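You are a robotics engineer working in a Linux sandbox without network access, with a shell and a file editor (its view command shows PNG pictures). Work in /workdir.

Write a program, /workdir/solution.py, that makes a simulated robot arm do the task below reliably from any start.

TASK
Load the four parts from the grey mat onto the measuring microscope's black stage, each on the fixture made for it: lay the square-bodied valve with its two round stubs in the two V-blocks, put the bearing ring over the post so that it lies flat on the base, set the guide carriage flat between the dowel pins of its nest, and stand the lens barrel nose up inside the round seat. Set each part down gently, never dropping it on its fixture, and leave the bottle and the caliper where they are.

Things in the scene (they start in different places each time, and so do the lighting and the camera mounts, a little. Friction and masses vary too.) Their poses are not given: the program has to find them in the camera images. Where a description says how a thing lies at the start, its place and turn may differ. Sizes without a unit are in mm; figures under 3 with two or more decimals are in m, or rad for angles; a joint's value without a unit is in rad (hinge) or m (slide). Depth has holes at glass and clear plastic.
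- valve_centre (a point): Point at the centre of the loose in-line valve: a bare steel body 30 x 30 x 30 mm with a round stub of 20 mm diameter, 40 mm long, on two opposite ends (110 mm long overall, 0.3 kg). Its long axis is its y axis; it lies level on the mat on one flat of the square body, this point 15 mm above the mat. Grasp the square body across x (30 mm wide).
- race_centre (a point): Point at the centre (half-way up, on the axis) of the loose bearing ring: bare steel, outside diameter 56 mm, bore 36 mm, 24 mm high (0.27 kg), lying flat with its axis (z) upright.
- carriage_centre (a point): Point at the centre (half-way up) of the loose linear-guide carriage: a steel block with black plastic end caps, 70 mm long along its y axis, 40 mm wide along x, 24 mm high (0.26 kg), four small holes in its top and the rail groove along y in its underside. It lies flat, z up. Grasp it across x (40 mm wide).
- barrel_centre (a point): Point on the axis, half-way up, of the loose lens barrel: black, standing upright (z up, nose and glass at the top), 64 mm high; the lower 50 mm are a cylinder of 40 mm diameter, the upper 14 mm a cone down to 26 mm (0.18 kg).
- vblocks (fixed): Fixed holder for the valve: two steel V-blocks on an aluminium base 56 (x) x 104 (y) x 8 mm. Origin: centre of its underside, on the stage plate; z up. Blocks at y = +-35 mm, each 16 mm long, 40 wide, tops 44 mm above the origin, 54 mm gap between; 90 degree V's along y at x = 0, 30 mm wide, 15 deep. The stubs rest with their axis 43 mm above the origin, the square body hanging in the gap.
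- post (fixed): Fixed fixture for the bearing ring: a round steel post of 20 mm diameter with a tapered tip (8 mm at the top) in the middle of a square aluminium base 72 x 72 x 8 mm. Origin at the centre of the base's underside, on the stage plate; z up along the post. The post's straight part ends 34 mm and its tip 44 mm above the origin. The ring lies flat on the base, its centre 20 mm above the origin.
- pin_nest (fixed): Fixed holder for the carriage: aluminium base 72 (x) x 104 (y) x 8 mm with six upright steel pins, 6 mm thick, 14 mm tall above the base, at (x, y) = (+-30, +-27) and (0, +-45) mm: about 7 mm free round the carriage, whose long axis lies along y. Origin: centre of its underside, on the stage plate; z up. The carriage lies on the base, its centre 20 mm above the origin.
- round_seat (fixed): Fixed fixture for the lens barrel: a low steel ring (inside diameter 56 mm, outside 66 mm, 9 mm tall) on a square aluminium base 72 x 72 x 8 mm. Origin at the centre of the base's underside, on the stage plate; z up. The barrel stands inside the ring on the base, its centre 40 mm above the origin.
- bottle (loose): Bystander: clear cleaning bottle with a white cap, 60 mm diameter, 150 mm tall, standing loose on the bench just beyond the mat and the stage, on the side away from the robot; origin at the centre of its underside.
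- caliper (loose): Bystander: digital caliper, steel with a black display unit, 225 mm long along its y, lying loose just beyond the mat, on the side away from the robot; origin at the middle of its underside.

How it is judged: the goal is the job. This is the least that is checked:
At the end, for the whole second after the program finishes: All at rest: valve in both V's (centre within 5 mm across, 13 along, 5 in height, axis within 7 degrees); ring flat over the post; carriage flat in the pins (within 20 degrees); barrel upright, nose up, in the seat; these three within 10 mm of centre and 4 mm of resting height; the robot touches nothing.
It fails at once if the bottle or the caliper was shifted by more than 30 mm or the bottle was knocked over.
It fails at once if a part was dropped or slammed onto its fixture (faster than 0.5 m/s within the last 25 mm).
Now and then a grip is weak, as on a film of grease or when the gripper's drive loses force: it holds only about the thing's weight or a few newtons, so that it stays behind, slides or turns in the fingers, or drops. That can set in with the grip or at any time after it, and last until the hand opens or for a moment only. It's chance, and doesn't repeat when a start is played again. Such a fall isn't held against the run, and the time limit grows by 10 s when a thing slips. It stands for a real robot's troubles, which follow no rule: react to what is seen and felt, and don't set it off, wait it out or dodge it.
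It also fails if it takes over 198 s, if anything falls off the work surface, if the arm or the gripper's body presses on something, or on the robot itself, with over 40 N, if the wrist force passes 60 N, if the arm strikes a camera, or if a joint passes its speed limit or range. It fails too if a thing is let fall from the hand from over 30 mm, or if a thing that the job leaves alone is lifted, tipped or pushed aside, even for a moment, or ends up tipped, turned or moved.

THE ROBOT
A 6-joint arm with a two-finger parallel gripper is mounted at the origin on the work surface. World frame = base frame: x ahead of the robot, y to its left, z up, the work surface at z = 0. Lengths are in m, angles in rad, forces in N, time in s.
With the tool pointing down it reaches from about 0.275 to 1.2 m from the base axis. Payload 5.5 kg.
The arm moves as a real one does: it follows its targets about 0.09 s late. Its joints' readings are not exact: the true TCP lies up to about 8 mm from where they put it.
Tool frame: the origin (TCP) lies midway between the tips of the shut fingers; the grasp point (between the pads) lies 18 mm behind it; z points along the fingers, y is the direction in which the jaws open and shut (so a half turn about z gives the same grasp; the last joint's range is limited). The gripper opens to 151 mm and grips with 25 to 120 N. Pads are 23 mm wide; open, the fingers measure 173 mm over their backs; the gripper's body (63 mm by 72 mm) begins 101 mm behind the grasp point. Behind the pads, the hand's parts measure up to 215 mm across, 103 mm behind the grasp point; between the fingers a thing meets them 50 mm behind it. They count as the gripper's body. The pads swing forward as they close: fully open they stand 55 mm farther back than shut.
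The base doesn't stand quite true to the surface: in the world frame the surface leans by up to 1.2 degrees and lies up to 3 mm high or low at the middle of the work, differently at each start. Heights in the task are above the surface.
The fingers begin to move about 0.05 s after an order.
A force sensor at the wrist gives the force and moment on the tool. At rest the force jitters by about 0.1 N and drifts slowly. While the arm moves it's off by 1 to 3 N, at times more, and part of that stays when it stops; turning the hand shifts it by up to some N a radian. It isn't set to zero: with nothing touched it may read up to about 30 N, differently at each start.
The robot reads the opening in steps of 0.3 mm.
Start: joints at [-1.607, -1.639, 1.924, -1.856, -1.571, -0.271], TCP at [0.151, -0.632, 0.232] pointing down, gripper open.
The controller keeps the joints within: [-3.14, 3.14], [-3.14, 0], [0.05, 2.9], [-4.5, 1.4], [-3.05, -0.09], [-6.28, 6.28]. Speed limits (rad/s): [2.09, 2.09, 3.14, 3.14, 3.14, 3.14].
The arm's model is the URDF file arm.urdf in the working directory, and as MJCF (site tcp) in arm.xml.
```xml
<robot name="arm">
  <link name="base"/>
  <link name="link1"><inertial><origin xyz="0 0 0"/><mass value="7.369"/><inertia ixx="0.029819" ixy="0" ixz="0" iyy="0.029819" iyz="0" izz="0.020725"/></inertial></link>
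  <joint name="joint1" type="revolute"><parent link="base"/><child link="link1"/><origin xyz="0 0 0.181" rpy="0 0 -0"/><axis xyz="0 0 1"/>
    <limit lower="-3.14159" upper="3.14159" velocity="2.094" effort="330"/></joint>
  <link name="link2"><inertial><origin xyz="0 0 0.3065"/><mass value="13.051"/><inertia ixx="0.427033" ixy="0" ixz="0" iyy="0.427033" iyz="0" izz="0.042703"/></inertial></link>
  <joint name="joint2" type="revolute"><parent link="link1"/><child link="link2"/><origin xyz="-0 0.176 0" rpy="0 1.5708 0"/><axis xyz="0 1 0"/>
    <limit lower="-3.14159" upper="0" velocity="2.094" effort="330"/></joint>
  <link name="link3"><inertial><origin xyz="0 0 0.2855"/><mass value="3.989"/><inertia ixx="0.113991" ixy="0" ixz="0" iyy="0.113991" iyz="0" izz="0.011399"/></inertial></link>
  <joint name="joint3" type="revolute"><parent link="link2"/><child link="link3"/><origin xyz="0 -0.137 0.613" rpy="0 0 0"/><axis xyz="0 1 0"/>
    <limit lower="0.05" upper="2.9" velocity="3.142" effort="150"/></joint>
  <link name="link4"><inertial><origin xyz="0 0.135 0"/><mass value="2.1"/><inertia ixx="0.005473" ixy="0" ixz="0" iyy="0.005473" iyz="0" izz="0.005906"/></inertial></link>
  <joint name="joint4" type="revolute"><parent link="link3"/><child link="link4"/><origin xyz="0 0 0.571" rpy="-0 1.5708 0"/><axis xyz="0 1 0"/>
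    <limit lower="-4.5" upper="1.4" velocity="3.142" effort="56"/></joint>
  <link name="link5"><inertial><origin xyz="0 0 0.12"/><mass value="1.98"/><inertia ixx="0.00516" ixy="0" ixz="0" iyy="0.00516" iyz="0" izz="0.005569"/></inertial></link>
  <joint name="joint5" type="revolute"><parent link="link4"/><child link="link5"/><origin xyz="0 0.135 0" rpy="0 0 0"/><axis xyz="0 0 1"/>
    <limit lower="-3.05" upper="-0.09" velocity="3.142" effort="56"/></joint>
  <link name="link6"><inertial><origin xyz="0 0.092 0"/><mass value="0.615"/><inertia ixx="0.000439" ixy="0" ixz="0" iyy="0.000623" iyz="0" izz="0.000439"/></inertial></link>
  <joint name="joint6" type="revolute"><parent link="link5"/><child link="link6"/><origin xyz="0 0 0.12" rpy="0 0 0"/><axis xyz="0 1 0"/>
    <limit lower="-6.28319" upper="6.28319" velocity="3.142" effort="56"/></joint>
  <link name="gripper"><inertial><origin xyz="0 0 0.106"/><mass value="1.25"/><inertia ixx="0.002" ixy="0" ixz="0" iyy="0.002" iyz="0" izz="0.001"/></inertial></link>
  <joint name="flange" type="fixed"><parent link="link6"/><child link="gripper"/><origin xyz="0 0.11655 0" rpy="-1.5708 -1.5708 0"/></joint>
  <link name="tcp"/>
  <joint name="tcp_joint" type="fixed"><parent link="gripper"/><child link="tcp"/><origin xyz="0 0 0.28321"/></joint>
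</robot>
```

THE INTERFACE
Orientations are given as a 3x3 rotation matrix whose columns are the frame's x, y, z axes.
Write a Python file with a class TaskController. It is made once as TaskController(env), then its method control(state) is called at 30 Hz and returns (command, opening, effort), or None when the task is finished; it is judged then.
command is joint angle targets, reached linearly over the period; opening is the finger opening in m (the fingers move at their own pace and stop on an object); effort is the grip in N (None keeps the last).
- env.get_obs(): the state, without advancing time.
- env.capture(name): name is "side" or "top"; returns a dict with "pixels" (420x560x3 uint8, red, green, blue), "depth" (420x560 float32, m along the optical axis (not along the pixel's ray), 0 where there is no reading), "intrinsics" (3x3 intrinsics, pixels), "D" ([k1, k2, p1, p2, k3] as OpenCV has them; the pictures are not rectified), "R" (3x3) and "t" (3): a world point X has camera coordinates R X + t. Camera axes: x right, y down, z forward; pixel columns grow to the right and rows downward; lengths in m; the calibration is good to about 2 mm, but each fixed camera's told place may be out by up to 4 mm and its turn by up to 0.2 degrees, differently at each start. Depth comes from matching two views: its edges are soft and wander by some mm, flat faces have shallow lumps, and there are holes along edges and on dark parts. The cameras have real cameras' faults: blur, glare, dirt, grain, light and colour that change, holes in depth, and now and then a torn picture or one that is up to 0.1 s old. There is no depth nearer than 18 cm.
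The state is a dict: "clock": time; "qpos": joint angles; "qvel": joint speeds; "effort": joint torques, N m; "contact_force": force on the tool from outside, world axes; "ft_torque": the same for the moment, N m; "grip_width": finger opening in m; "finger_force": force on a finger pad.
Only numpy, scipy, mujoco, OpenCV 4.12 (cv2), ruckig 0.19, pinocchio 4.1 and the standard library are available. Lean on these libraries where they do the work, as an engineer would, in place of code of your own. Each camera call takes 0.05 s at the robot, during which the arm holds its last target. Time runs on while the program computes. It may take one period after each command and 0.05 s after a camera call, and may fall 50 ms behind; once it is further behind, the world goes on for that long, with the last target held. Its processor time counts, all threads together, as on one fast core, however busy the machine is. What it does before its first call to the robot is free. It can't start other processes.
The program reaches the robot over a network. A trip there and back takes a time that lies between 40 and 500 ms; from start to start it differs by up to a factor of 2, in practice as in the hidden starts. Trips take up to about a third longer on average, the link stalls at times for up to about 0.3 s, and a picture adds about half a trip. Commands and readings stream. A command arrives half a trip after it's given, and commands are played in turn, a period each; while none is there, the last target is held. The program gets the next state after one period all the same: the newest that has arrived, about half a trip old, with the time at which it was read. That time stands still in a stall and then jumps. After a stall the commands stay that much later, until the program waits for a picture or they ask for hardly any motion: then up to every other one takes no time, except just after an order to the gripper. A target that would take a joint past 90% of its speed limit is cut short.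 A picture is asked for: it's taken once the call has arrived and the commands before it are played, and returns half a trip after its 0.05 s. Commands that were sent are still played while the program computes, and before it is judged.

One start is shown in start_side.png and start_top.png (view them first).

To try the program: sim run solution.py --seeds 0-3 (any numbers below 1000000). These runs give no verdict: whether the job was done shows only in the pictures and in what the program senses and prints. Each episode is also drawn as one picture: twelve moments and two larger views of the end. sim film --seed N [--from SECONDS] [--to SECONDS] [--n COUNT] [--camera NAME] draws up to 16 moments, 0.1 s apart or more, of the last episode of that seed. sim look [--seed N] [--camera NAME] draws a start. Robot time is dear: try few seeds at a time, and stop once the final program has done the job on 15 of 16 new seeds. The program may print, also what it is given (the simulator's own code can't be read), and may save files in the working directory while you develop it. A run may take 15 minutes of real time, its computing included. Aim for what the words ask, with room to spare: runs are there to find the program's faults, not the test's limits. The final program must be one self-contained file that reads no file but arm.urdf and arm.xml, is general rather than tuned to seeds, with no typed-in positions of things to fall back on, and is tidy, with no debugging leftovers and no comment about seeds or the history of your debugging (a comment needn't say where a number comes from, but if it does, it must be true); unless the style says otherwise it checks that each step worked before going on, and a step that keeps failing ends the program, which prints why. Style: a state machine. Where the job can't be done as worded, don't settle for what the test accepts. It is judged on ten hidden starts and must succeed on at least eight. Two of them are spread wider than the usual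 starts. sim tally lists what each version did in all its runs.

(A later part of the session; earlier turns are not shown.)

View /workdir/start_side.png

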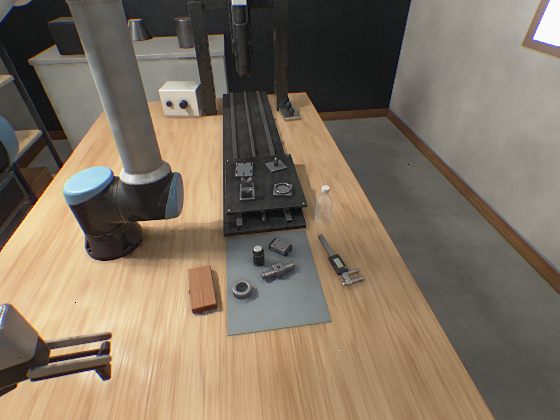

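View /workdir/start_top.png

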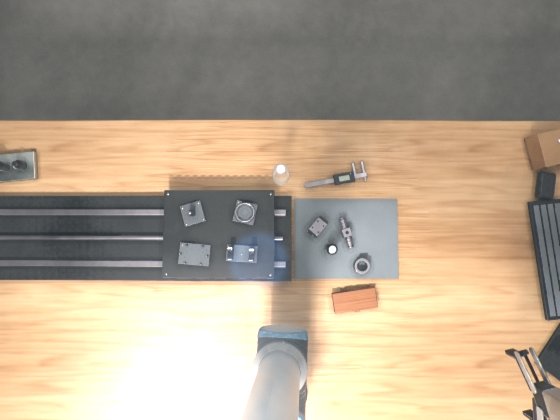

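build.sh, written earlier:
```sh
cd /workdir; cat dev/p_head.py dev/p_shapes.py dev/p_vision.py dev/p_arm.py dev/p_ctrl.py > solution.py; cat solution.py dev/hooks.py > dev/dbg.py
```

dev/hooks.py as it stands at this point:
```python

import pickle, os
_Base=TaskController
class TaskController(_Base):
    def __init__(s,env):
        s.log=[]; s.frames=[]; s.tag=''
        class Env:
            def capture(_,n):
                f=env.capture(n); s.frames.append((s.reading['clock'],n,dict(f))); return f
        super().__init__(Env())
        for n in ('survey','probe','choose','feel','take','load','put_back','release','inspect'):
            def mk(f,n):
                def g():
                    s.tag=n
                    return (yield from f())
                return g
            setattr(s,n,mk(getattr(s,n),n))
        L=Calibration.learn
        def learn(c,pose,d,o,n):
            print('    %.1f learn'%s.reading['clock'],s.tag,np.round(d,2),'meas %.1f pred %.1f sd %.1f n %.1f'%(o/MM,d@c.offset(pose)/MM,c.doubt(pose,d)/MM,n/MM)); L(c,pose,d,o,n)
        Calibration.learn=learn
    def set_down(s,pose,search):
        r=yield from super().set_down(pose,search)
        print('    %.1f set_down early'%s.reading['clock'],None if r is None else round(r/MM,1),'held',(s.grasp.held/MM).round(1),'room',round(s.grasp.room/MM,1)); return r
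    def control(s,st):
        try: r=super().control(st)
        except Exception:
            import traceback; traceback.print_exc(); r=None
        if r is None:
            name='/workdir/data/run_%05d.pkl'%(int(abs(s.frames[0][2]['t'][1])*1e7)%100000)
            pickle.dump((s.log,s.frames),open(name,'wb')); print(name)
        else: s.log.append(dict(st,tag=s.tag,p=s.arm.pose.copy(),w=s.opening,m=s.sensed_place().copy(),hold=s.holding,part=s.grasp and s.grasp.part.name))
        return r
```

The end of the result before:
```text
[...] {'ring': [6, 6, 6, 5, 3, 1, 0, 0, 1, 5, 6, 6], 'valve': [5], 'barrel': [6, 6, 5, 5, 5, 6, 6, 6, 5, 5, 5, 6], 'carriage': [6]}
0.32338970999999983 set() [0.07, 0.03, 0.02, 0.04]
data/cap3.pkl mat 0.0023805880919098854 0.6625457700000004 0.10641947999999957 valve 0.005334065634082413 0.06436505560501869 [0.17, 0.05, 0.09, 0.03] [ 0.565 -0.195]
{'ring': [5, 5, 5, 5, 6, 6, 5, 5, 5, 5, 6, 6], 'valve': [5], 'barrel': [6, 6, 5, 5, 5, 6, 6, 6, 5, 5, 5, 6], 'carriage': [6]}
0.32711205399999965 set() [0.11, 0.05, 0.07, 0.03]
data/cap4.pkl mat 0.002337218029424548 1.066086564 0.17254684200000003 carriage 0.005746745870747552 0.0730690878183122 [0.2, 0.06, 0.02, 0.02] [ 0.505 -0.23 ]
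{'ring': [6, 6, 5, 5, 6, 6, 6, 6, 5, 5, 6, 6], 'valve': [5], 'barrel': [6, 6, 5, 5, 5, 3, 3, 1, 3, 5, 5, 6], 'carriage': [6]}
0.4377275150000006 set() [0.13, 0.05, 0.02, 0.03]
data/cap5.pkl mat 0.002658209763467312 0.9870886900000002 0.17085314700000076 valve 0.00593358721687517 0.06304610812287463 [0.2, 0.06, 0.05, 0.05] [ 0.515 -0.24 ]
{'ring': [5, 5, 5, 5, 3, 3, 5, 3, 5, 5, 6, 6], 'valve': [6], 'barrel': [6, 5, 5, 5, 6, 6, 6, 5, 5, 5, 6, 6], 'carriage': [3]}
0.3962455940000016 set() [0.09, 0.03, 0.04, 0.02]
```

```bash
cd /workdir; sim run dev/dbg.py --seeds 0-2
```

```text
seed 0: stopped at 42.35 s: the force at the wrist passed 60 N (42.35 s, 0.38 s of it while the program computed)
  peaks (forces smoothed over 0.04 s; joint_speed as a share of its limit): {'wrist_N': 74.39, 'joint_speed': 0.7}
  printed:
        9.6 learn probe [0. 0. 1.] meas 3.4 pred 0.0 sd 4.6 n 0.5
        14.0 learn feel [-0.95  0.3   0.  ] meas 5.1 pred -1.3 sd 4.6 n 1.2
        19.1 learn feel [-0.58 -0.81  0.  ] meas -2.2 pred 1.2 sd 4.4 n 1.2
        23.2 learn take [ 0. -1.  0.] meas 0.4 pred -4.5 sd 1.4 n 1.2
        36.5 set_down early -0.0 held [-0.  -0.2 13.1] room 12.5
    [ 39.1 s] the ring is on the post, 4.6 mm off centre
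        39.1 learn inspect [ 0. -1. -0.] meas -4.1 pred 0.5 sd 2.0 n 0.8
        39.1 learn inspect [1. 0. 0.] meas -3.7 pred -3.6 sd 2.2 n 1.5
seed 1: ran (96.87 s, 1.45 s of it while the program computed)
  peaks (forces smoothed over 0.04 s; joint_speed as a share of its limit): {'wrist_N': 32.84, 'joint_speed': 0.7}
  printed:
        8.9 learn probe [0. 0. 1.] meas -1.3 pred 0.0 sd 4.6 n 0.5
        14.1 learn feel [-0.03 -1.    0.  ] meas -1.1 pred -0.4 sd 4.8 n 1.3
        18.9 learn feel [-0.82 -0.57  0.  ] meas -1.0 pred -0.2 sd 3.7 n 1.2
        23.7 learn take [-0.97  0.26  0.  ] meas 2.6 pred -0.0 sd 1.7 n 1.2
        36.8 set_down early -0.7 held [-0.   0.2 13.1] room 12.1
    [ 39.3 s] the ring is on the post, 3.1 mm off centre
        39.3 learn inspect [-0.97  0.26  0.  ] meas 2.3 pred 2.1 sd 1.5 n 0.8
        39.3 learn inspect [-0.26 -0.97 -0.  ] meas -4.2 pred -1.1 sd 1.6 n 1.5
        44.9 learn take [-0.83 -0.56  0.  ] meas -1.0 pred -0.6 sd 0.8 n 1.1
        55.2 set_down early -0.0 held [ 0.  -0.  12.4] room 12.5
    [ 57.8 s] the valve is on the V-blocks, 3.9 mm off centre
        62.6 learn take [ 0. -1.  0.] meas -3.7 pred -2.8 sd 0.8 n 1.2
        73.5 set_down early -0.5 held [ 0.   0.  19.5] room 12.5
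    [ 75.7 s] the barrel is on the round seat, 3.1 mm off centre
        75.7 learn inspect [ 0. -1. -0.] meas -6.3 pred -3.4 sd 1.0 n 0.8
        75.7 learn inspect [1. 0. 0.] meas -2.4 pred -1.2 sd 0.7 n 1.5
        80.0 learn take [-0.02 -1.    0.  ] meas -0.9 pred -3.1 sd 0.8 n 1.2
        91.3 set_down early -1.2 held [-0.  -0.1 10.5] room 12.5
    [ 94.0 s] the carriage is on the pin nest, 0.9 mm off centre
        94.0 learn inspect [ 0.99 -0.16 -0.  ] meas -2.4 pred -2.7 sd 0.9 n 0.8
        94.0 learn inspect [0.16 0.99 0.  ] meas 6.6 pred 5.9 sd 1.0 n 1.5
    [ 94.0 s] all four parts are on their fixtures
    /workdir/data/run_20094.pkl
seed 2: ran (106.25 s, 1.22 s of it while the program computed)
  peaks (forces smoothed over 0.04 s; joint_speed as a share of its limit): {'wrist_N': 28.89, 'joint_speed': 0.7}
  printed:
        13.5 learn probe [0. 0. 1.] meas 6.3 pred 0.0 sd 4.7 n 0.5
        18.7 learn feel [-0.67  0.74  0.  ] meas -7.5 pred -2.6 sd 4.7 n 1.1
        23.5 learn feel [-1.    0.05  0.  ] meas -7.6 pred -5.5 sd 3.0 n 1.2
        28.5 learn take [-0.5  -0.87  0.  ] meas -0.0 pred -0.0 sd 2.5 n 1.3
        43.7 set_down early 1.4 held [-0.  -0.  13.1] room 10.5
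    [ 46.6 s] the ring is on the post, 2.8 mm off centre
        46.6 learn inspect [-0.5  -0.87 -0.  ] meas -6.8 pred -4.4 sd 2.5 n 0.8
        46.6 learn inspect [ 0.87 -0.5   0.  ] meas 5.6 pred 5.7 sd 2.2 n 1.5
        51.4 learn take [ 0.66 -0.75  0.  ] meas 6.4 pred 7.2 sd 0.9 n 1.2
        62.2 set_down early 1.1 held [ 0.  -0.  12.5] room 12.5
    [ 64.6 s] the valve is on the V-blocks, 0.9 mm off centre
        69.7 learn take [ 0. -1.  0.] meas 1.9 pred 1.7 sd 0.8 n 1.2
        81.3 set_down early 1.1 held [-0.  -0.  19.6] room 12.5
    [ 83.7 s] the barrel is on the round seat, 2.1 mm off centre
        83.7 learn inspect [ 0. -1. -0.] meas -2.7 pred -0.9 sd 0.7 n 0.8
        83.7 learn inspect [1. 0. 0.] meas 8.7 pred 7.9 sd 0.8 n 1.5
        89.0 learn take [ 1.   -0.06  0.  ] meas 6.9 pred 7.7 sd 0.7 n 1.2
        100.2 set_down early 0.1 held [ 0.   0.1 10.6] room 12.5
    [103.0 s] the carriage is on the pin nest, 0.6 mm off centre
        103.0 learn inspect [ 1.   -0.06 -0.  ] meas 7.6 pred 7.9 sd 1.0 n 0.8
        103.0 learn inspect [0.06 1.   0.  ] meas 2.8 pred 3.6 sd 0.8 n 1.5
    [103.0 s] all four parts are on their fixtures
    /workdir/data/run_49961.pkl
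seed 0 drawn, picture: /workdir/pics/film_11_0.png
seed 1 drawn, picture: /workdir/pics/film_11_1.png
seed 2 drawn, picture: /workdir/pics/film_11_2.png
3 run
```

```bash
cd /workdir; sim film --seed 0 --from 39.3 --to 42.4 --n 16 --camera side
```

View /workdir/pics/film_11_0.png

```text
picture: /workdir/pics/part_0_0.png
```

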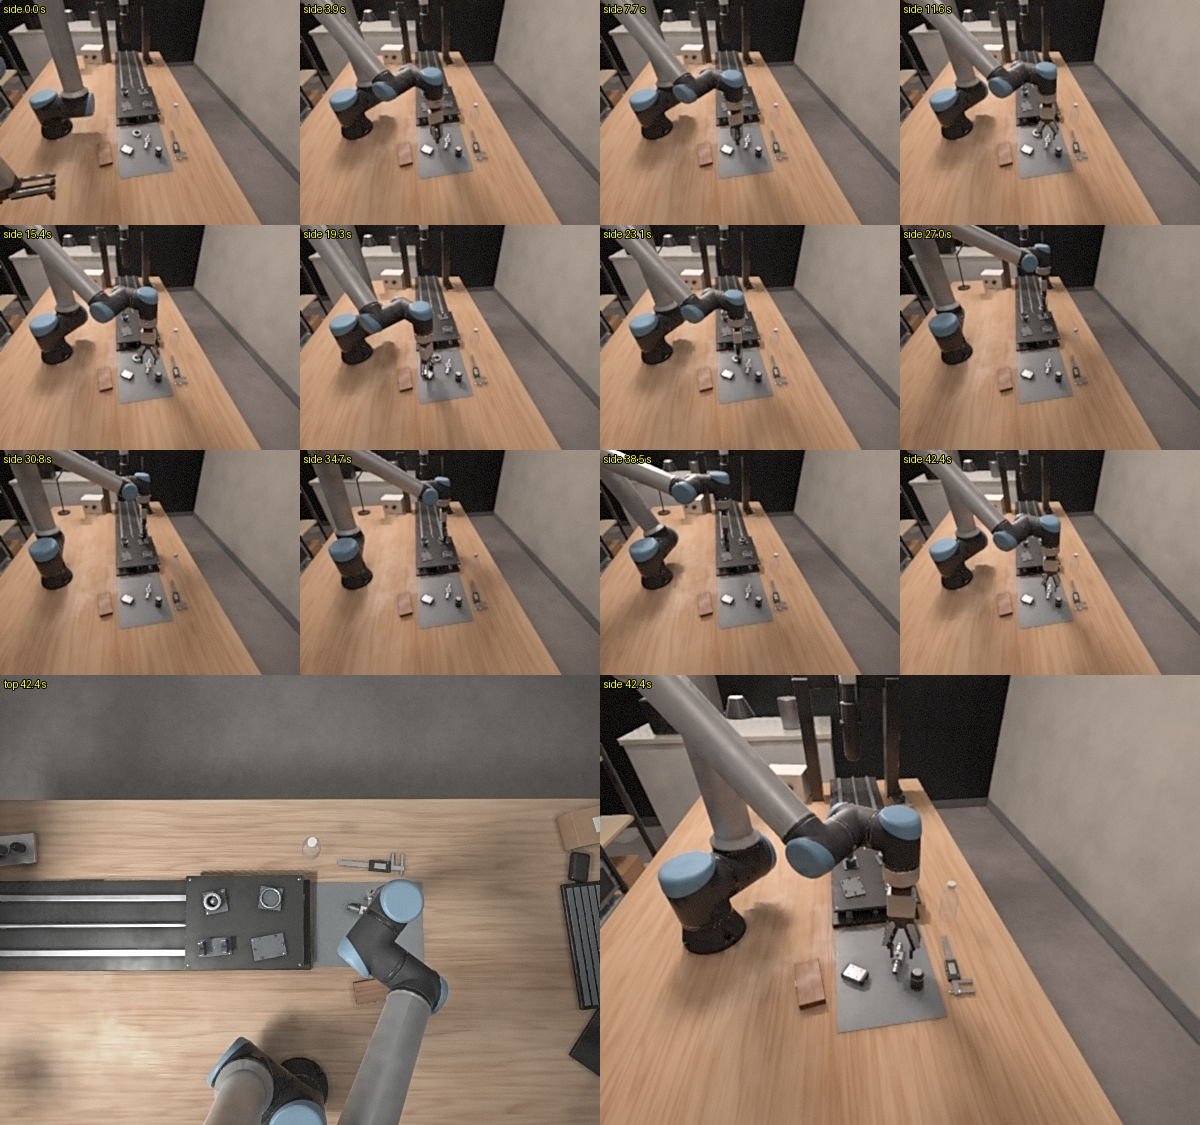

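View /workdir/pics/part_0_0.png

```bash
cd /workdir; cat > dev/l2.py <<'E'
import pickle,numpy as np,sys
for fn in sys.argv[1:]:
    log,fr=pickle.load(open(fn,'rb'))
    i=1
    while i<len(log):
        l=log[i]
        if l['tag'] in('feel','take') and abs(log[i-1]['w']-l['w']-.001)<1e-6:
            rest=np.median([x['ft_torque'] for x in log[i-5:i]],0); u=np.array([np.cos(l['p'][3]),np.sin(l['p'][3]),0]); out=[]
            while i<len(log) and log[i]['finger_force']<21 and log[i]['tag']==l['tag']:
                x=log[i]; out.append('%.1f:%d'%(x['grip_width']*1e3,100*np.cross(x['ft_torque']-rest,[0,0,-1])@u)); i+=1
            print(round(l['clock'],1),l['part'],' '.join(out[10:]),'| end %.1f'%(log[i+3]['grip_width']*1e3), round(log[i+3]['finger_force'],1)); i+=30
        i+=1
E
python3 dev/l2.py data/run_20094.pkl data/run_49961.pkl
```

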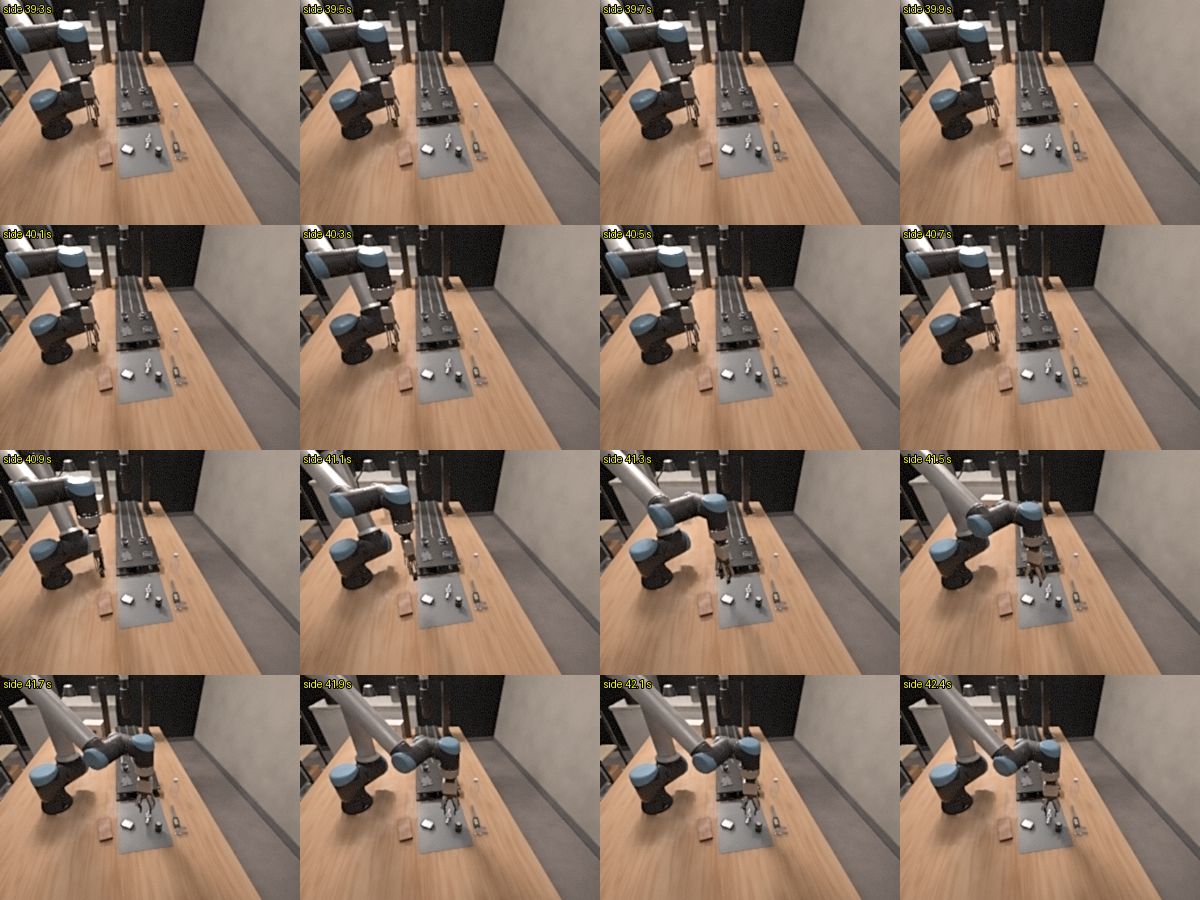

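```text
12.6 carriage 71.9:0 70.8:0 70.6:0 69.6:0 68.8:0 67.3:0 66.5:0 65.5:0 64.5:1 63.8:0 62.7:0 61.2:0 60.2:0 59.5:0 58.7:1 58.4:0 57.4:0 55.7:0 54.6:0 53.4:0 52.4:0 51.4:0 50.3:0 49.6:0 48.6:0 47.8:0 46.8:0 46.3:0 46.3:0 45.3:0 43.3:0 42.3:0 40.7:105 39.7:-69 | end 39.0 29.6
17.6 valve 57.4:0 55.9:0 55.4:0 54.6:0 53.6:0 52.6:0 51.6:0 51.1:0 50.9:0 49.8:0 48.1:0 47.1:0 45.8:0 44.8:0 44.8:0 44.5:0 43.5:0 40.7:0 39.7:0 38.7:0 37.7:0 36.7:0 35.7:0 34.7:0 33.6:0 32.6:0 32.1:0 31.1:103 29.9:42 | end 28.8 29.9
22.6 ring 74.6:1 74.1:0 73.1:0 72.1:0 71.1:0 70.1:0 69.6:0 68.6:0 66.8:0 65.8:0 64.8:0 63.8:0 62.7:0 61.7:0 60.7:-46 60.2:-84 59.7:-12 58.7:-14 56.9:-30 55.9:136 | end 54.9 29.6
44.0 valve 45.0:0 44.0:0 42.8:0 41.7:0 41.0:0 40.0:0 38.7:0 37.7:0 36.9:0 35.9:0 34.7:0 33.6:0 32.9:0 31.9:0 31.1:0 31.1:0 30.4:126 | end 28.8 30.4
61.7 barrel 54.1:0 53.6:0 52.6:0 51.6:0 50.9:0 49.8:0 48.1:0 47.1:0 46.0:0 45.3:0 44.8:0 43.8:0 42.3:0 41.2:36 40.7:4 39.7:-12 39.7:-12 | end 39.0 30.1
79.1 carriage 55.7:0 55.7:0 54.6:0 53.9:0 51.9:0 50.6:0 49.3:0 48.3:0 47.8:0 47.1:0 46.0:0 44.8:0 43.8:-38 42.8:2 41.7:5 40.7:4 40.0:-21 | end 39.0 30.1
17.1 valve 62.7:0 62.0:0 61.2:0 60.7:0 59.7:0 58.2:0 57.2:0 56.9:0 55.9:0 54.9:0 54.1:0 53.4:0 52.4:0 51.9:0 51.6:0 50.9:0 48.1:0 47.8:0 46.8:0 45.8:0 44.0:0 43.0:0 42.0:0 41.0:-1 40.2:0 39.5:95 38.5:57 38.0:2 37.4:103 36.4:90 35.4:94 34.9:10 33.9:8 31.1:29 30.9:-5 30.1:-31 29.3:150 | end 28.8 29.9
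22.2 carriage 64.5:0 63.8:0 63.2:0 62.2:0 62.0:0 61.5:0 60.5:0 59.7:0 58.7:0 57.7:0 56.4:0 55.4:0 54.4:0 53.4:0 52.4:0 51.4:0 49.6:0 48.8:0 47.8:0 47.8:0 46.8:0 45.8:0 44.8:0 43.8:80 42.3:0 41.2:4 40.2:-49 39.5:22 | end 39.0 29.6
27.3 ring 78.9:0 78.2:0 76.4:0 75.6:0 75.1:0 74.1:0 73.1:0 72.6:0 71.6:0 70.6:0 69.3:0 68.3:0 66.5:0 66.0:0 66.0:0 65.3:0 64.3:0 62.2:0 61.2:0 60.2:0 59.5:0 58.7:0 58.7:0 58.2:0 56.9:0 | end 54.9 30.4
50.5 valve 45.8:0 45.8:0 45.5:0 44.5:0 42.0:0 41.5:0 40.5:0 39.5:0 38.0:0 36.9:0 36.2:0 35.2:0 34.2:0 33.9:0 32.9:0 31.9:0 30.9:11 30.1:-31 29.6:-152 | end 28.8 29.8
68.7 barrel 55.7:0 54.4:0 53.4:0 52.4:0 52.4:0 51.9:0 50.9:0 48.3:0 47.3:0 46.3:0 45.8:0 45.3:1 44.3:0 43.8:0 42.8:0 41.7:0 41.0:0 40.0:-22 40.0:-28 | end 39.0 30.3
88.0 carriage 54.9:0 54.1:0 53.1:0 52.1:0 51.1:0 50.1:0 50.1:0 49.3:0 48.3:0 46.6:0 45.5:0 45.0:0 44.0:0 43.0:0 42.0:0 41.0:19 40.0:-14 39.5:-41 | end 39.0 29.9
```

```bash
cd /workdir; python3 - <<'E'
s=open('dev/hooks.py').read()
s=s.replace("""                    s.tag=n
""","""                    s.tag=n
                    if s.frames: s.dump()
                    if n in('take','feel'): g_=s.grasp; p_=s.scene.poses[g_.part]; print('    %.1f'%s.reading['clock'],n,g_.part.name,p_.shape.name,p_.centre.round(4),'yaw %.0f mis %.2f open %.0f room %.1f'%(np.degrees(p_.yaw),p_.misfit,g_.opening/MM,g_.room/MM),'hand',g_.pose.round(3))
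""")
s=s.replace("""            name='/workdir/data/run_%05d.pkl'%(int(abs(s.frames[0][2]['t'][1])*1e7)%100000)
            pickle.dump((s.log,s.frames),open(name,'wb')); print(name)
""","            s.dump()\n")
s=s.replace("    def control(s,st):","""    def dump(s):
        if not hasattr(s,'fh'):
            name='/workdir/data/run_%05d.pkl'%(int(abs(s.frames[0][2]['t'][1])*1e7)%100000); print(name); s.fh=open(name,'wb'); s.nl=s.nf=0
        pickle.dump((s.log[s.nl:],s.frames[s.nf:]),s.fh); s.fh.flush(); s.nl,s.nf=len(s.log),len(s.frames)
    def control(s,st):""")
open('dev/hooks.py','w').write(s)
E
cat > dev/ld.py <<'E'
import pickle
def load(fn):
    log,fr=[],[]
    with open(fn,'rb') as f:
        while True:
            try: a,b=pickle.load(f)
            except EOFError: return log,fr
            log+=a; fr+=b
E
sed -i "s/log,fr=pickle.load(open(fn,'rb'))/from ld import load; log,fr=load(fn)/" dev/l2.py
sh dev/build.sh; cat dev/dbg.py > dev/dbg2.py; cat >> dev/dbg2.py <<'E'
_B2=TaskController
class TaskController(_B2):
    def take(s):
        if s.grasp.part.name=='valve':
            print(s.calibration.offset(s.grasp.pose)); return State.DONE
        return (yield from super().take())
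E
sim run dev/dbg2.py --seeds 0 | tee /tmp/o; python3 dev/l2.py $(grep -o '/workdir/data/run.*pkl' /tmp/o)
```

```text
seed 0: ran (47.19 s, 0.91 s of it while the program computed)
  peaks (forces smoothed over 0.04 s; joint_speed as a share of its limit): {'wrist_N': 30.35, 'joint_speed': 0.7}
  printed:
    /workdir/data/run_56442.pkl
        10.2 learn probe [0. 0. 1.] meas 3.2 pred 0.0 sd 4.6 n 0.5
        10.8 feel valve level [ 0.5685 -0.2134  0.0178] yaw 162 mis 0.04 open 62 room 6.2 hand [ 0.569 -0.213  0.005 -3.447  0.   ]
        14.6 learn feel [-0.95  0.3   0.  ] meas -8.1 pred -1.2 sd 4.6 n 1.2
        15.2 feel carriage flat [ 0.4436 -0.2571  0.0148] yaw 54 mis 0.05 open 71 room 6.8 hand [ 0.444 -0.257  0.004 -2.195  0.   ]
        19.6 learn feel [-0.58 -0.81  0.  ] meas -2.3 pred -0.5 sd 4.4 n 1.3
        20.2 take ring flat [ 0.5131 -0.1357  0.0148] yaw 0 mis 0.13 open 74 room 12.5 hand [ 0.513 -0.136  0.002 -1.833  0.   ]
        23.5 learn take [-0.26 -0.97  0.  ] meas -0.3 pred -0.5 sd 1.4 n 1.4
    [ 24.3 s] the ring slipped from the fingers in LOAD
    [ 25.3 s] the ring lies flat at [ 0.513 -0.134  0.015]
        26.6 take ring flat [ 0.5129 -0.1341  0.0148] yaw 0 mis 0.06 open 73 room 12.5 hand [ 0.513 -0.134  0.002 -1.047  0.   ]
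        29.7 learn take [ 0.5  -0.87  0.  ] meas 4.0 pred 5.2 sd 1.1 n 1.3
        42.0 set_down early 0.4 held [ 0.   0.1 13.1] room 12.5
    [ 44.5 s] the ring is on the post, 1.9 mm off centre
        44.5 learn inspect [ 0.5  -0.87 -0.  ] meas 0.4 pred 2.1 sd 2.1 n 0.8
        44.5 learn inspect [0.87 0.5  0.  ] meas 7.3 pred 6.5 sd 2.1 n 1.5
        45.7 take valve level [ 0.575  -0.2149  0.0178] yaw 163 mis 0.03 open 46 room 12.5 hand [ 0.575 -0.215  0.005 -0.295  0.   ]
    [ 0.00749315 -0.00086791  0.0032857 ]
    [ 45.7 s] all four parts are on their fixtures
seed 0 drawn, picture: /workdir/pics/film_12_0.png
1 run
13.2 valve 60.2:0 59.5:0 58.4:0 56.7:0 56.2:0 55.2:0 53.6:0 53.1:0 52.1:0 50.6:0 50.1:1 49.1:0 47.6:0 46.6:0 46.0:0 44.3:0 43.3:13 43.0:21 42.3:-2 41.2:-4 40.2:9 39.5:6 37.4:10 36.4:10 35.4:12 34.7:93 33.6:95 32.6:94 32.1:-6 31.1:9 30.4:0 30.1:-56 29.6:3 | end 28.8 29.6
18.2 carriage 69.3:0 69.1:0 68.8:0 67.8:0 66.5:0 65.5:0 64.8:0 63.8:0 62.7:0 61.5:0 60.5:0 59.7:0 58.7:0 57.4:0 56.4:0 55.4:0 54.9:0 53.9:0 53.6:0 52.6:0 50.6:0 49.8:0 48.8:0 48.3:0 47.3:0 46.3:0 45.3:0 44.3:0 42.8:94 41.7:91 40.7:89 40.0:46 | end 39.0 30.1
22.6 ring 71.9:0 70.6:0 69.6:0 69.3:0 69.3:0 68.3:0 66.5:0 65.0:0 64.5:0 63.5:0 62.0:0 61.0:0 60.5:0 59.7:0 58.4:0 57.9:0 57.4:0 55.4:-31 54.6:-18 | end 53.9 30.0
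28.8 ring 70.6:0 70.1:0 69.1:0 68.1:0 66.5:0 65.5:0 65.3:0 64.3:0 62.2:0 61.5:0 60.7:0 60.0:0 59.2:0 57.4:32 57.2:15 56.2:-40 | end 54.9 29.7
```

```bash
cd /workdir; cat > dev/l3.py <<'E'
import numpy as np,sys
from ld import load
np.set_printoptions(precision=1,suppress=True,linewidth=200)
log,fr=load(sys.argv[1]); a,b=float(sys.argv[2]),float(sys.argv[3]); st=int(sys.argv[4]) if len(sys.argv)>4 else 1
L=[l for l in log if a<=l['clock']<=b]; f0=L[0]['contact_force']; t0=L[0]['ft_torque']
for l in L[::st]: print('%.2f %s'%(l['clock'],l['tag']),'cmd',l['p'][:3]*1e3,'m',l['m']*1e3,'w %.1f/%.1f ff %.1f'%(l['w']*1e3,l['grip_width']*1e3,l['finger_force']),l['contact_force']-f0,(l['ft_torque']-t0)*100)
E
python3 dev/l3.py data/run_56442.pkl 23.3 24.6; python3 dev/l3.py data/run_56442.pkl 29.6 43 8
```

```text
23.32 take cmd [ 505.5 -134.2   -1.5] m [ 505.5 -134.2   -1.4] w 50.3/59.7 ff 0.0 [0. 0. 0.] [0. 0. 0.]
23.37 take cmd [ 505.5 -134.2   -1.5] m [ 505.5 -134.2   -1.4] w 49.3/58.4 ff 0.0 [0.  0.  0.3] [ 0.3  1.8 -0.1]
23.38 take cmd [ 505.5 -134.2   -1.5] m [ 505.5 -134.2   -1.5] w 48.3/57.9 ff 0.0 [-0.1  0.1 -0.2] [-0.6  0.2  0.4]
23.39 take cmd [ 505.5 -134.2   -1.5] m [ 505.5 -134.2   -1.5] w 48.0/57.4 ff 0.0 [-0.2  0.  -0.2] [ 0.4  0.6 -0.5]
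23.47 take cmd [ 505.5 -134.2   -1.5] m [ 505.6 -134.3   -1.4] w 48.0/55.4 ff 0.5 [0.3 0.6 0.7] [ 28.9 -13.3   0.1]
23.49 take cmd [ 505.5 -134.2   -1.5] m [ 505.6 -134.3   -1.3] w 48.0/54.6 ff 11.6 [-1.1  1.1  7.8] [32.  51.7  0.5]
23.52 load cmd [ 505.5 -134.2   -1.4] m [ 505.8 -134.4   -1.1] w 48.0/54.1 ff 25.6 [-1.1  1.   8.4] [38.  48.9  0.7]
23.57 load cmd [ 505.5 -134.2   -1.1] m [ 505.9 -134.4   -1.1] w 48.0/53.9 ff 30.0 [-1.5  0.7  7.6] [40.6 57.2  0.8]
23.59 load cmd [ 505.5 -134.2   -0.2] m [ 505.9 -134.5   -1.1] w 48.0/53.9 ff 30.0 [-1.4  0.6  7.6] [36.8 54.2  1. ]
23.62 load cmd [ 505.5 -134.2    1.5] m [ 505.9 -134.5   -1.1] w 48.0/53.9 ff 30.0 [-1.7  0.7  7.4] [37.8 54.4  0.4]
23.65 load cmd [ 505.5 -134.2    4.2] m [ 505.9 -134.5   -1.1] w 48.0/53.9 ff 30.0 [-1.6  0.4  7.4] [37.4 53.9  1. ]
23.70 load cmd [ 505.5 -134.2    7.9] m [ 505.9 -134.5   -1.1] w 48.0/53.9 ff 30.0 [-1.5  0.6  7.6] [36.7 52.8  0.9]
23.73 load cmd [ 505.5 -134.2   12.6] m [ 505.9 -134.5   -1. ] w 48.0/53.9 ff 30.0 [-1.6  0.6  7.4] [37.4 53.4  0.8]
23.77 load cmd [ 505.5 -134.2   18.3] m [ 505.9 -134.4   -1.1] w 48.0/53.4 ff 34.0 [0.  0.1 1.9] [ 2.7 -7.  -9. ]
23.80 load cmd [ 505.5 -134.2   25. ] m [ 505.8 -134.4   -1.1] w 48.0/53.4 ff 34.1 [-0.1 -0.3  4. ] [-1.1  1.6 -4. ]
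23.81 load cmd [ 505.5 -134.2   32.7] m [ 505.8 -134.4   -1.2] w 48.0/53.4 ff 34.2 [-0.2 -0.2  3.8] [-0.2 -1.9 -4.2]
23.88 load cmd [ 505.5 -134.2   41.3] m [ 505.6 -134.3   -1.1] w 48.0/53.4 ff 33.5 [ 0.1 -0.3 -2.2] [-2.4 -4.5 -0.9]
23.91 load cmd [ 505.5 -134.2   50.5] m [ 505.4 -134.2   -0.7] w 48.0/53.4 ff 33.2 [ 0.1 -0.4 -3.9] [ 1.2  4.6 -0.7]
23.93 load cmd [ 505.5 -134.2   60.1] m [ 505.2 -134.1   -0.1] w 48.0/53.4 ff 32.6 [ 0.3 -0.3 -4.5] [ 0.7  2.7 -0.4]
23.97 load cmd [ 505.5 -134.2   69.8] m [ 505.  -133.9    1.5] w 48.0/53.4 ff 31.8 [ 0.2 -0.4 -4.5] [-0.2  2.9 -0.7]
24.01 load cmd [ 505.5 -134.2   79.3] m [ 504.9 -133.9    4.7] w 48.0/53.4 ff 31.8 [-0.7 -0.  -4.4] [-1.9  1.7  0.1]
24.04 load cmd [ 505.5 -134.2   88.3] m [ 504.9 -133.8    8.5] w 48.0/53.1 ff 31.8 [-1.1  0.6 -4.8] [-2.2  1.6 -0.4]
24.06 load cmd [ 505.5 -134.2   96.6] m [ 504.8 -133.8   10.6] w 48.0/53.1 ff 31.8 [-0.6  0.3 -5.4] [-3.7  1.2 -0.6]
24.06 load cmd [ 505.5 -134.2  103.9] m [ 504.8 -133.8   10.6] w 48.0/53.1 ff 31.8 [-0.6  0.3 -5.4] [-3.7  1.2 -0.6]
24.06 load cmd [ 505.5 -134.2  110.2] m [ 504.8 -133.8   10.6] w 48.0/53.1 ff 31.8 [-0.6  0.3 -5.4] [-3.7  1.2 -0.6]
24.06 load cmd [ 505.5 -134.2  115.5] m [ 504.8 -133.8   10.6] w 48.0/53.1 ff 31.8 [-0.6  0.3 -5.4] [-3.7  1.2 -0.6]
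24.06 load cmd [ 505.5 -134.2  119.8] m [ 504.8 -133.8   10.6] w 48.0/53.1 ff 31.8 [-0.6  0.3 -5.4] [-3.7  1.2 -0.6]
24.06 load cmd [ 505.5 -134.2  123.1] m [ 504.8 -133.8   10.6] w 48.0/53.1 ff 31.8 [-0.6  0.3 -5.4] [-3.7  1.2 -0.6]
24.06 load cmd [ 505.5 -134.2  125.4] m [ 504.8 -133.8   10.6] w 48.0/53.1 ff 31.8 [-0.6  0.3 -5.4] [-3.7  1.2 -0.6]
24.30 inspect cmd [ 505.4 -134.2  125.4] m [ 506.1 -134.6   64.4] w 48.0/48.1 ff 0.0 [ 0.8 -0.4  5.4] [-5.7 -7.6 -0.5]
24.34 inspect cmd [ 505.  -134.4  125.6] m [ 506.5 -134.9   68.7] w 48.0/48.1 ff 0.0 [ 0.1 -1.   3.8] [-5.1 -5.6 -0.5]
24.37 inspect cmd [ 503.6 -134.8  126. ] m [ 506.5 -134.8   69.7] w 48.0/48.1 ff 0.0 [-0.2 -0.1  1.8] [-1.6 -1.8 -0.6]
24.39 inspect cmd [ 501.1 -135.5  126.9] m [ 506.3 -134.7   70.1] w 48.0/48.1 ff 0.0 [-0.3 -0.1  0.8] [ 0.2  2.2 -0.3]
24.42 inspect cmd [ 497.  -136.8  128.3] m [ 506.1 -134.6   70.2] w 48.0/48.1 ff 0.0 [ 0.6 -0.6  0.1] [ -6.3 -12.9  -0.2]
24.44 inspect cmd [ 491.5 -138.4  130.1] m [ 505.7 -134.3   70.9] w 48.0/48.1 ff 0.0 [-0.6 -1.  -5.5] [-6.5 -0.4 -0.4]
24.50 inspect cmd [ 484.4 -140.6  132.5] m [ 504.7 -133.7   78.8] w 48.0/48.1 ff 0.0 [-0.9 -1.  -3.5] [ 5.4 10.8 -0.1]
24.53 inspect cmd [ 475.9 -143.2  135.4] m [ 504.8 -133.7   86.2] w 48.0/48.1 ff 0.0 [-0.6 -1.4  0.3] [1.1 3.5 0. ]
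24.57 inspect cmd [ 465.8 -146.2  138.8] m [ 505.2 -134.    94.1] w 48.0/48.1 ff 0.0 [ 0.7 -0.   1.9] [-1.1 -1.2 -0.4]
24.60 inspect cmd [ 454.3 -149.7  142.6] m [ 505.5 -134.2  101.5] w 48.0/48.1 ff 0.0 [-0.1 -0.4  2.5] [-1.8 -1.7  0.3]
29.63 take cmd [ 505.3 -132.5   -1.5] m [ 505.4 -132.6   -1.4] w 49.0/57.4 ff 0.4 [0. 0. 0.] [0. 0. 0.]
29.89 load cmd [ 505.3 -132.5    7.9] m [ 505.7 -132.8   -1. ] w 48.0/54.9 ff 29.7 [-2.   1.7  8.3] [67.5 86.4  1.7]
30.15 load cmd [ 505.3 -132.5   69.8] m [ 504.7 -132.2    2. ] w 48.0/54.6 ff 32.0 [-1.2  0.8 -5.1] [29.7 21.3  1.5]
30.42 load cmd [ 505.3 -132.5  123.1] m [ 505.8 -132.8   39.6] w 48.0/54.6 ff 32.1 [ 0.6  0.2 -0.1] [19.6  4.1  1.1]
30.69 load cmd [ 505.6 -131.2  127.6] m [ 505.3 -132.5   92. ] w 48.0/54.6 ff 32.2 [-1.5  1.5 -1.6] [26.5 17.   1.3]
30.97 load cmd [515.5 -89.7 127.5] m [ 505.5 -132.6  127. ] w 48.0/54.6 ff 32.2 [-0.6  0.8 -2.6] [27.2 19.4  1.8]
31.23 load cmd [534.4 -10.5 127.4] m [ 508.2 -119.8  127.3] w 48.0/54.6 ff 32.2 [ 0.2 -0.9 -3.3] [-14.2  28.2   1.1]
31.48 load cmd [553.6  69.5 127.3] m [522.5 -60.  127.2] w 48.0/54.6 ff 32.2 [-0.9  1.  -2.4] [22.2 18.1  1.9]
31.77 load cmd [572.7 149.5 127.2] m [543.4  27.4 127.1] w 48.0/54.6 ff 32.2 [-0.   2.6 -3.6] [26.8 18.5  0.8]
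32.00 load cmd [591.4 228.  127.1] m [560.1  97.3 127.1] w 48.0/54.6 ff 32.2 [-0.9  0.6 -3.8] [26.7 19.1  1.7]
32.30 load cmd [600.2 264.8 127.1] m [579.3 177.4 127. ] w 48.0/54.6 ff 32.2 [ 0.8  0.1 -4.6] [21.  18.2  1.5]
32.53 load cmd [600.4 265.5 124.4] m [594.3 240.9 126.9] w 48.0/54.6 ff 32.2 [ 0.1  3.3 -3.5] [63.7  8.8  1.1]
32.83 load cmd [600.4 265.5 121.1] m [600.2 265.4 126.5] w 48.0/54.6 ff 32.2 [-0.6  0.9 -2.9] [28.5 18.3  1.7]
33.08 load cmd [600.4 265.5 121.1] m [600.  265.4 121. ] w 48.0/54.6 ff 32.2 [-0.2  1.  -3.7] [24.4 19.9  2. ]
33.36 load cmd [600.4 265.5 120. ] m [600.1 265.4 120.8] w 48.0/54.6 ff 32.2 [-0.3  0.9 -3.4] [24.9 18.4  0.8]
33.63 load cmd [600.4 265.5 118.2] m [600.1 265.4 120.2] w 48.0/54.6 ff 32.2 [-0.1  1.1 -3.5] [24.5 17.6  1.5]
33.88 load cmd [600.4 265.5 116.4] m [600.1 265.5 118.4] w 48.0/54.6 ff 32.2 [-0.3  0.7 -3.3] [23.6 18.3  1.9]
34.15 load cmd [600.4 265.5 114.5] m [600.1 265.4 116.5] w 48.0/54.6 ff 32.2 [-0.   0.8 -3.4] [24.3 18.9  1.1]
34.38 load cmd [600.4 265.5 113.1] m [600.1 265.4 115.1] w 48.0/54.6 ff 32.2 [-0.4  0.6 -3.2] [23.  17.7  1.1]
34.68 load cmd [600.4 265.5 111.7] m [600.1 265.4 113.5] w 48.0/54.6 ff 32.2 [-0.3  0.7 -3.2] [24.6 18.9  0.8]
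34.95 load cmd [600.4 265.5 110. ] m [600.  265.4 112. ] w 48.0/54.6 ff 32.2 [-0.2  0.7 -3.4] [23.7 17.8  1.4]
35.22 load cmd [600.4 265.5 108.1] m [600.1 265.4 110.2] w 48.0/54.6 ff 32.2 [-0.6  0.9 -3.7] [23.7 18.7  1.4]
35.48 load cmd [600.4 265.5 106.4] m [600.1 265.4 108.4] w 48.0/54.6 ff 32.2 [-0.9  0.8 -3.7] [23.3 18.5  1.2]
35.74 load cmd [600.4 265.5 104.6] m [600.1 265.5 106.6] w 48.0/54.6 ff 32.2 [-0.6  0.7 -3.8] [23.8 19.   2. ]
36.02 load cmd [600.4 265.5 102.6] m [600.1 265.4 104.7] w 48.0/54.6 ff 32.2 [-0.6  0.5 -2.8] [23.7 19.3  2.2]
36.28 load cmd [600.4 265.5 100.9] m [600.1 265.5 102.9] w 48.0/54.6 ff 32.2 [-0.4  0.8 -3.4] [24.5 16.6  1.6]
36.55 load cmd [600.4 265.5  99.1] m [600.1 265.4 101.1] w 48.0/54.6 ff 32.2 [-0.2  0.9 -3.4] [24.5 17.9  2.2]
36.83 load cmd [600.4 265.5  97.1] m [600.1 265.5  99.1] w 48.0/54.6 ff 32.2 [-0.3  1.  -3.3] [24.2 18.7  1.3]
37.10 load cmd [600.4 265.5  95.2] m [600.  265.5  97.1] w 48.0/54.6 ff 32.2 [-0.1  0.6 -3.3] [24.5 17.9  1.1]
37.33 load cmd [600.4 265.5  93.5] m [600.1 265.4  95.5] w 48.0/54.6 ff 32.2 [-0.4  0.8 -3.2] [23.3 19.   1.6]
37.63 load cmd [600.4 265.5  91.5] m [600.1 265.4  93.6] w 48.0/54.6 ff 32.2 [-0.2  0.5 -3.5] [22.3 17.7  1.1]
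37.88 load cmd [600.4 265.5  89.7] m [600.1 265.4  91.8] w 48.0/54.6 ff 32.2 [-0.9  0.7 -3.2] [24.  17.9  1.5]
38.12 load cmd [600.4 265.5  88. ] m [600.1 265.4  90. ] w 48.0/54.6 ff 32.2 [-0.6  0.4 -3.1] [23.3 18.   1.1]
38.40 load cmd [600.4 265.5  86. ] m [600.1 265.4  88. ] w 48.0/54.6 ff 32.2 [-0.3  0.5 -3.3] [23.7 17.7  1.3]
38.69 load cmd [600.4 265.5  84. ] m [600.1 265.4  86. ] w 48.0/54.6 ff 32.2 [-0.2  0.9 -3.9] [24.2 17.9  1.1]
38.97 load cmd [600.4 265.5  82.1] m [600.1 265.5  84. ] w 48.0/54.6 ff 32.2 [-0.1  1.2 -3.6] [25.2 16.8  1.7]
39.23 load cmd [600.4 265.5  80.2] m [600.1 265.4  82.2] w 48.0/54.6 ff 32.2 [-0.9  1.4 -3.5] [25.5 18.5  1.6]
39.48 load cmd [600.4 265.5  78.5] m [600.1 265.5  80.4] w 48.0/54.6 ff 32.2 [-0.6  1.  -3.3] [24.8 17.7  1.1]
39.76 load cmd [600.4 265.5  76.6] m [600.1 265.5  78.7] w 48.0/54.6 ff 32.2 [-0.6  0.7 -3.2] [25.4 16.9  1.3]
40.00 load cmd [600.4 265.5  74.9] m [600.1 265.4  77. ] w 48.0/54.6 ff 32.2 [-0.3  1.3 -3.5] [25.  18.3  1.6]
40.28 load cmd [600.4 265.5  73.1] m [600.1 265.4  75.1] w 48.0/54.6 ff 32.2 [-0.4  1.3 -3.3] [24.6 17.4  2.4]
40.53 load cmd [600.4 265.5  71.4] m [600.1 265.4  73.5] w 48.0/54.6 ff 32.2 [-0.2  1.  -3.3] [24.9 18.   1.5]
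40.81 load cmd [600.4 265.5  69.5] m [600.1 265.4  71.5] w 48.0/54.6 ff 32.2 [-0.3  1.  -3.5] [25.2 18.3  1.1]
41.10 load cmd [600.4 265.5  67.4] m [600.1 265.5  69.5] w 48.0/54.6 ff 32.2 [-0.7  1.  -3.2] [24.7 18.3  1.9]
41.36 load cmd [600.4 265.5  66.2] m [600.1 265.5  67.5] w 48.0/54.6 ff 32.2 [-0.5  1.  -3.7] [24.1 18.   1.3]
41.62 load cmd [600.4 265.5  65.5] m [600.  265.4  65.9] w 48.0/54.6 ff 32.2 [-0.4  1.1 -3.8] [25.2 18.3  1.7]
41.90 load cmd [600.4 265.5  64.7] m [600.1 265.5  65.4] w 48.0/54.6 ff 32.2 [-0.4  0.7 -3.4] [24.9 18.   1.8]
42.16 release cmd [600.5 265.5  65.6] m [600.6 265.5  65.2] w 70.6/54.6 ff 32.9 [-1.9  0.7  4.5] [ 4.6 71.9 -1.3]
42.42 inspect cmd [600.5 265.5  68.6] m [600.5 265.5  65.6] w 70.6/70.6 ff 0.0 [-0.6  0.8 -0.6] [24.  17.1  1.7]
42.69 inspect cmd [600.5 265.5 103.1] m [600.3 265.5  66.5] w 70.6/70.6 ff 0.0 [ 0.1  1.1 -1.3] [24.3 15.8  1.2]
42.95 inspect cmd [600.1 265.  110.4] m [600.5 265.5  94.3] w 70.6/70.6 ff 0.0 [-0.3  1.7 -0.5] [25.2 16.7  1.8]
```

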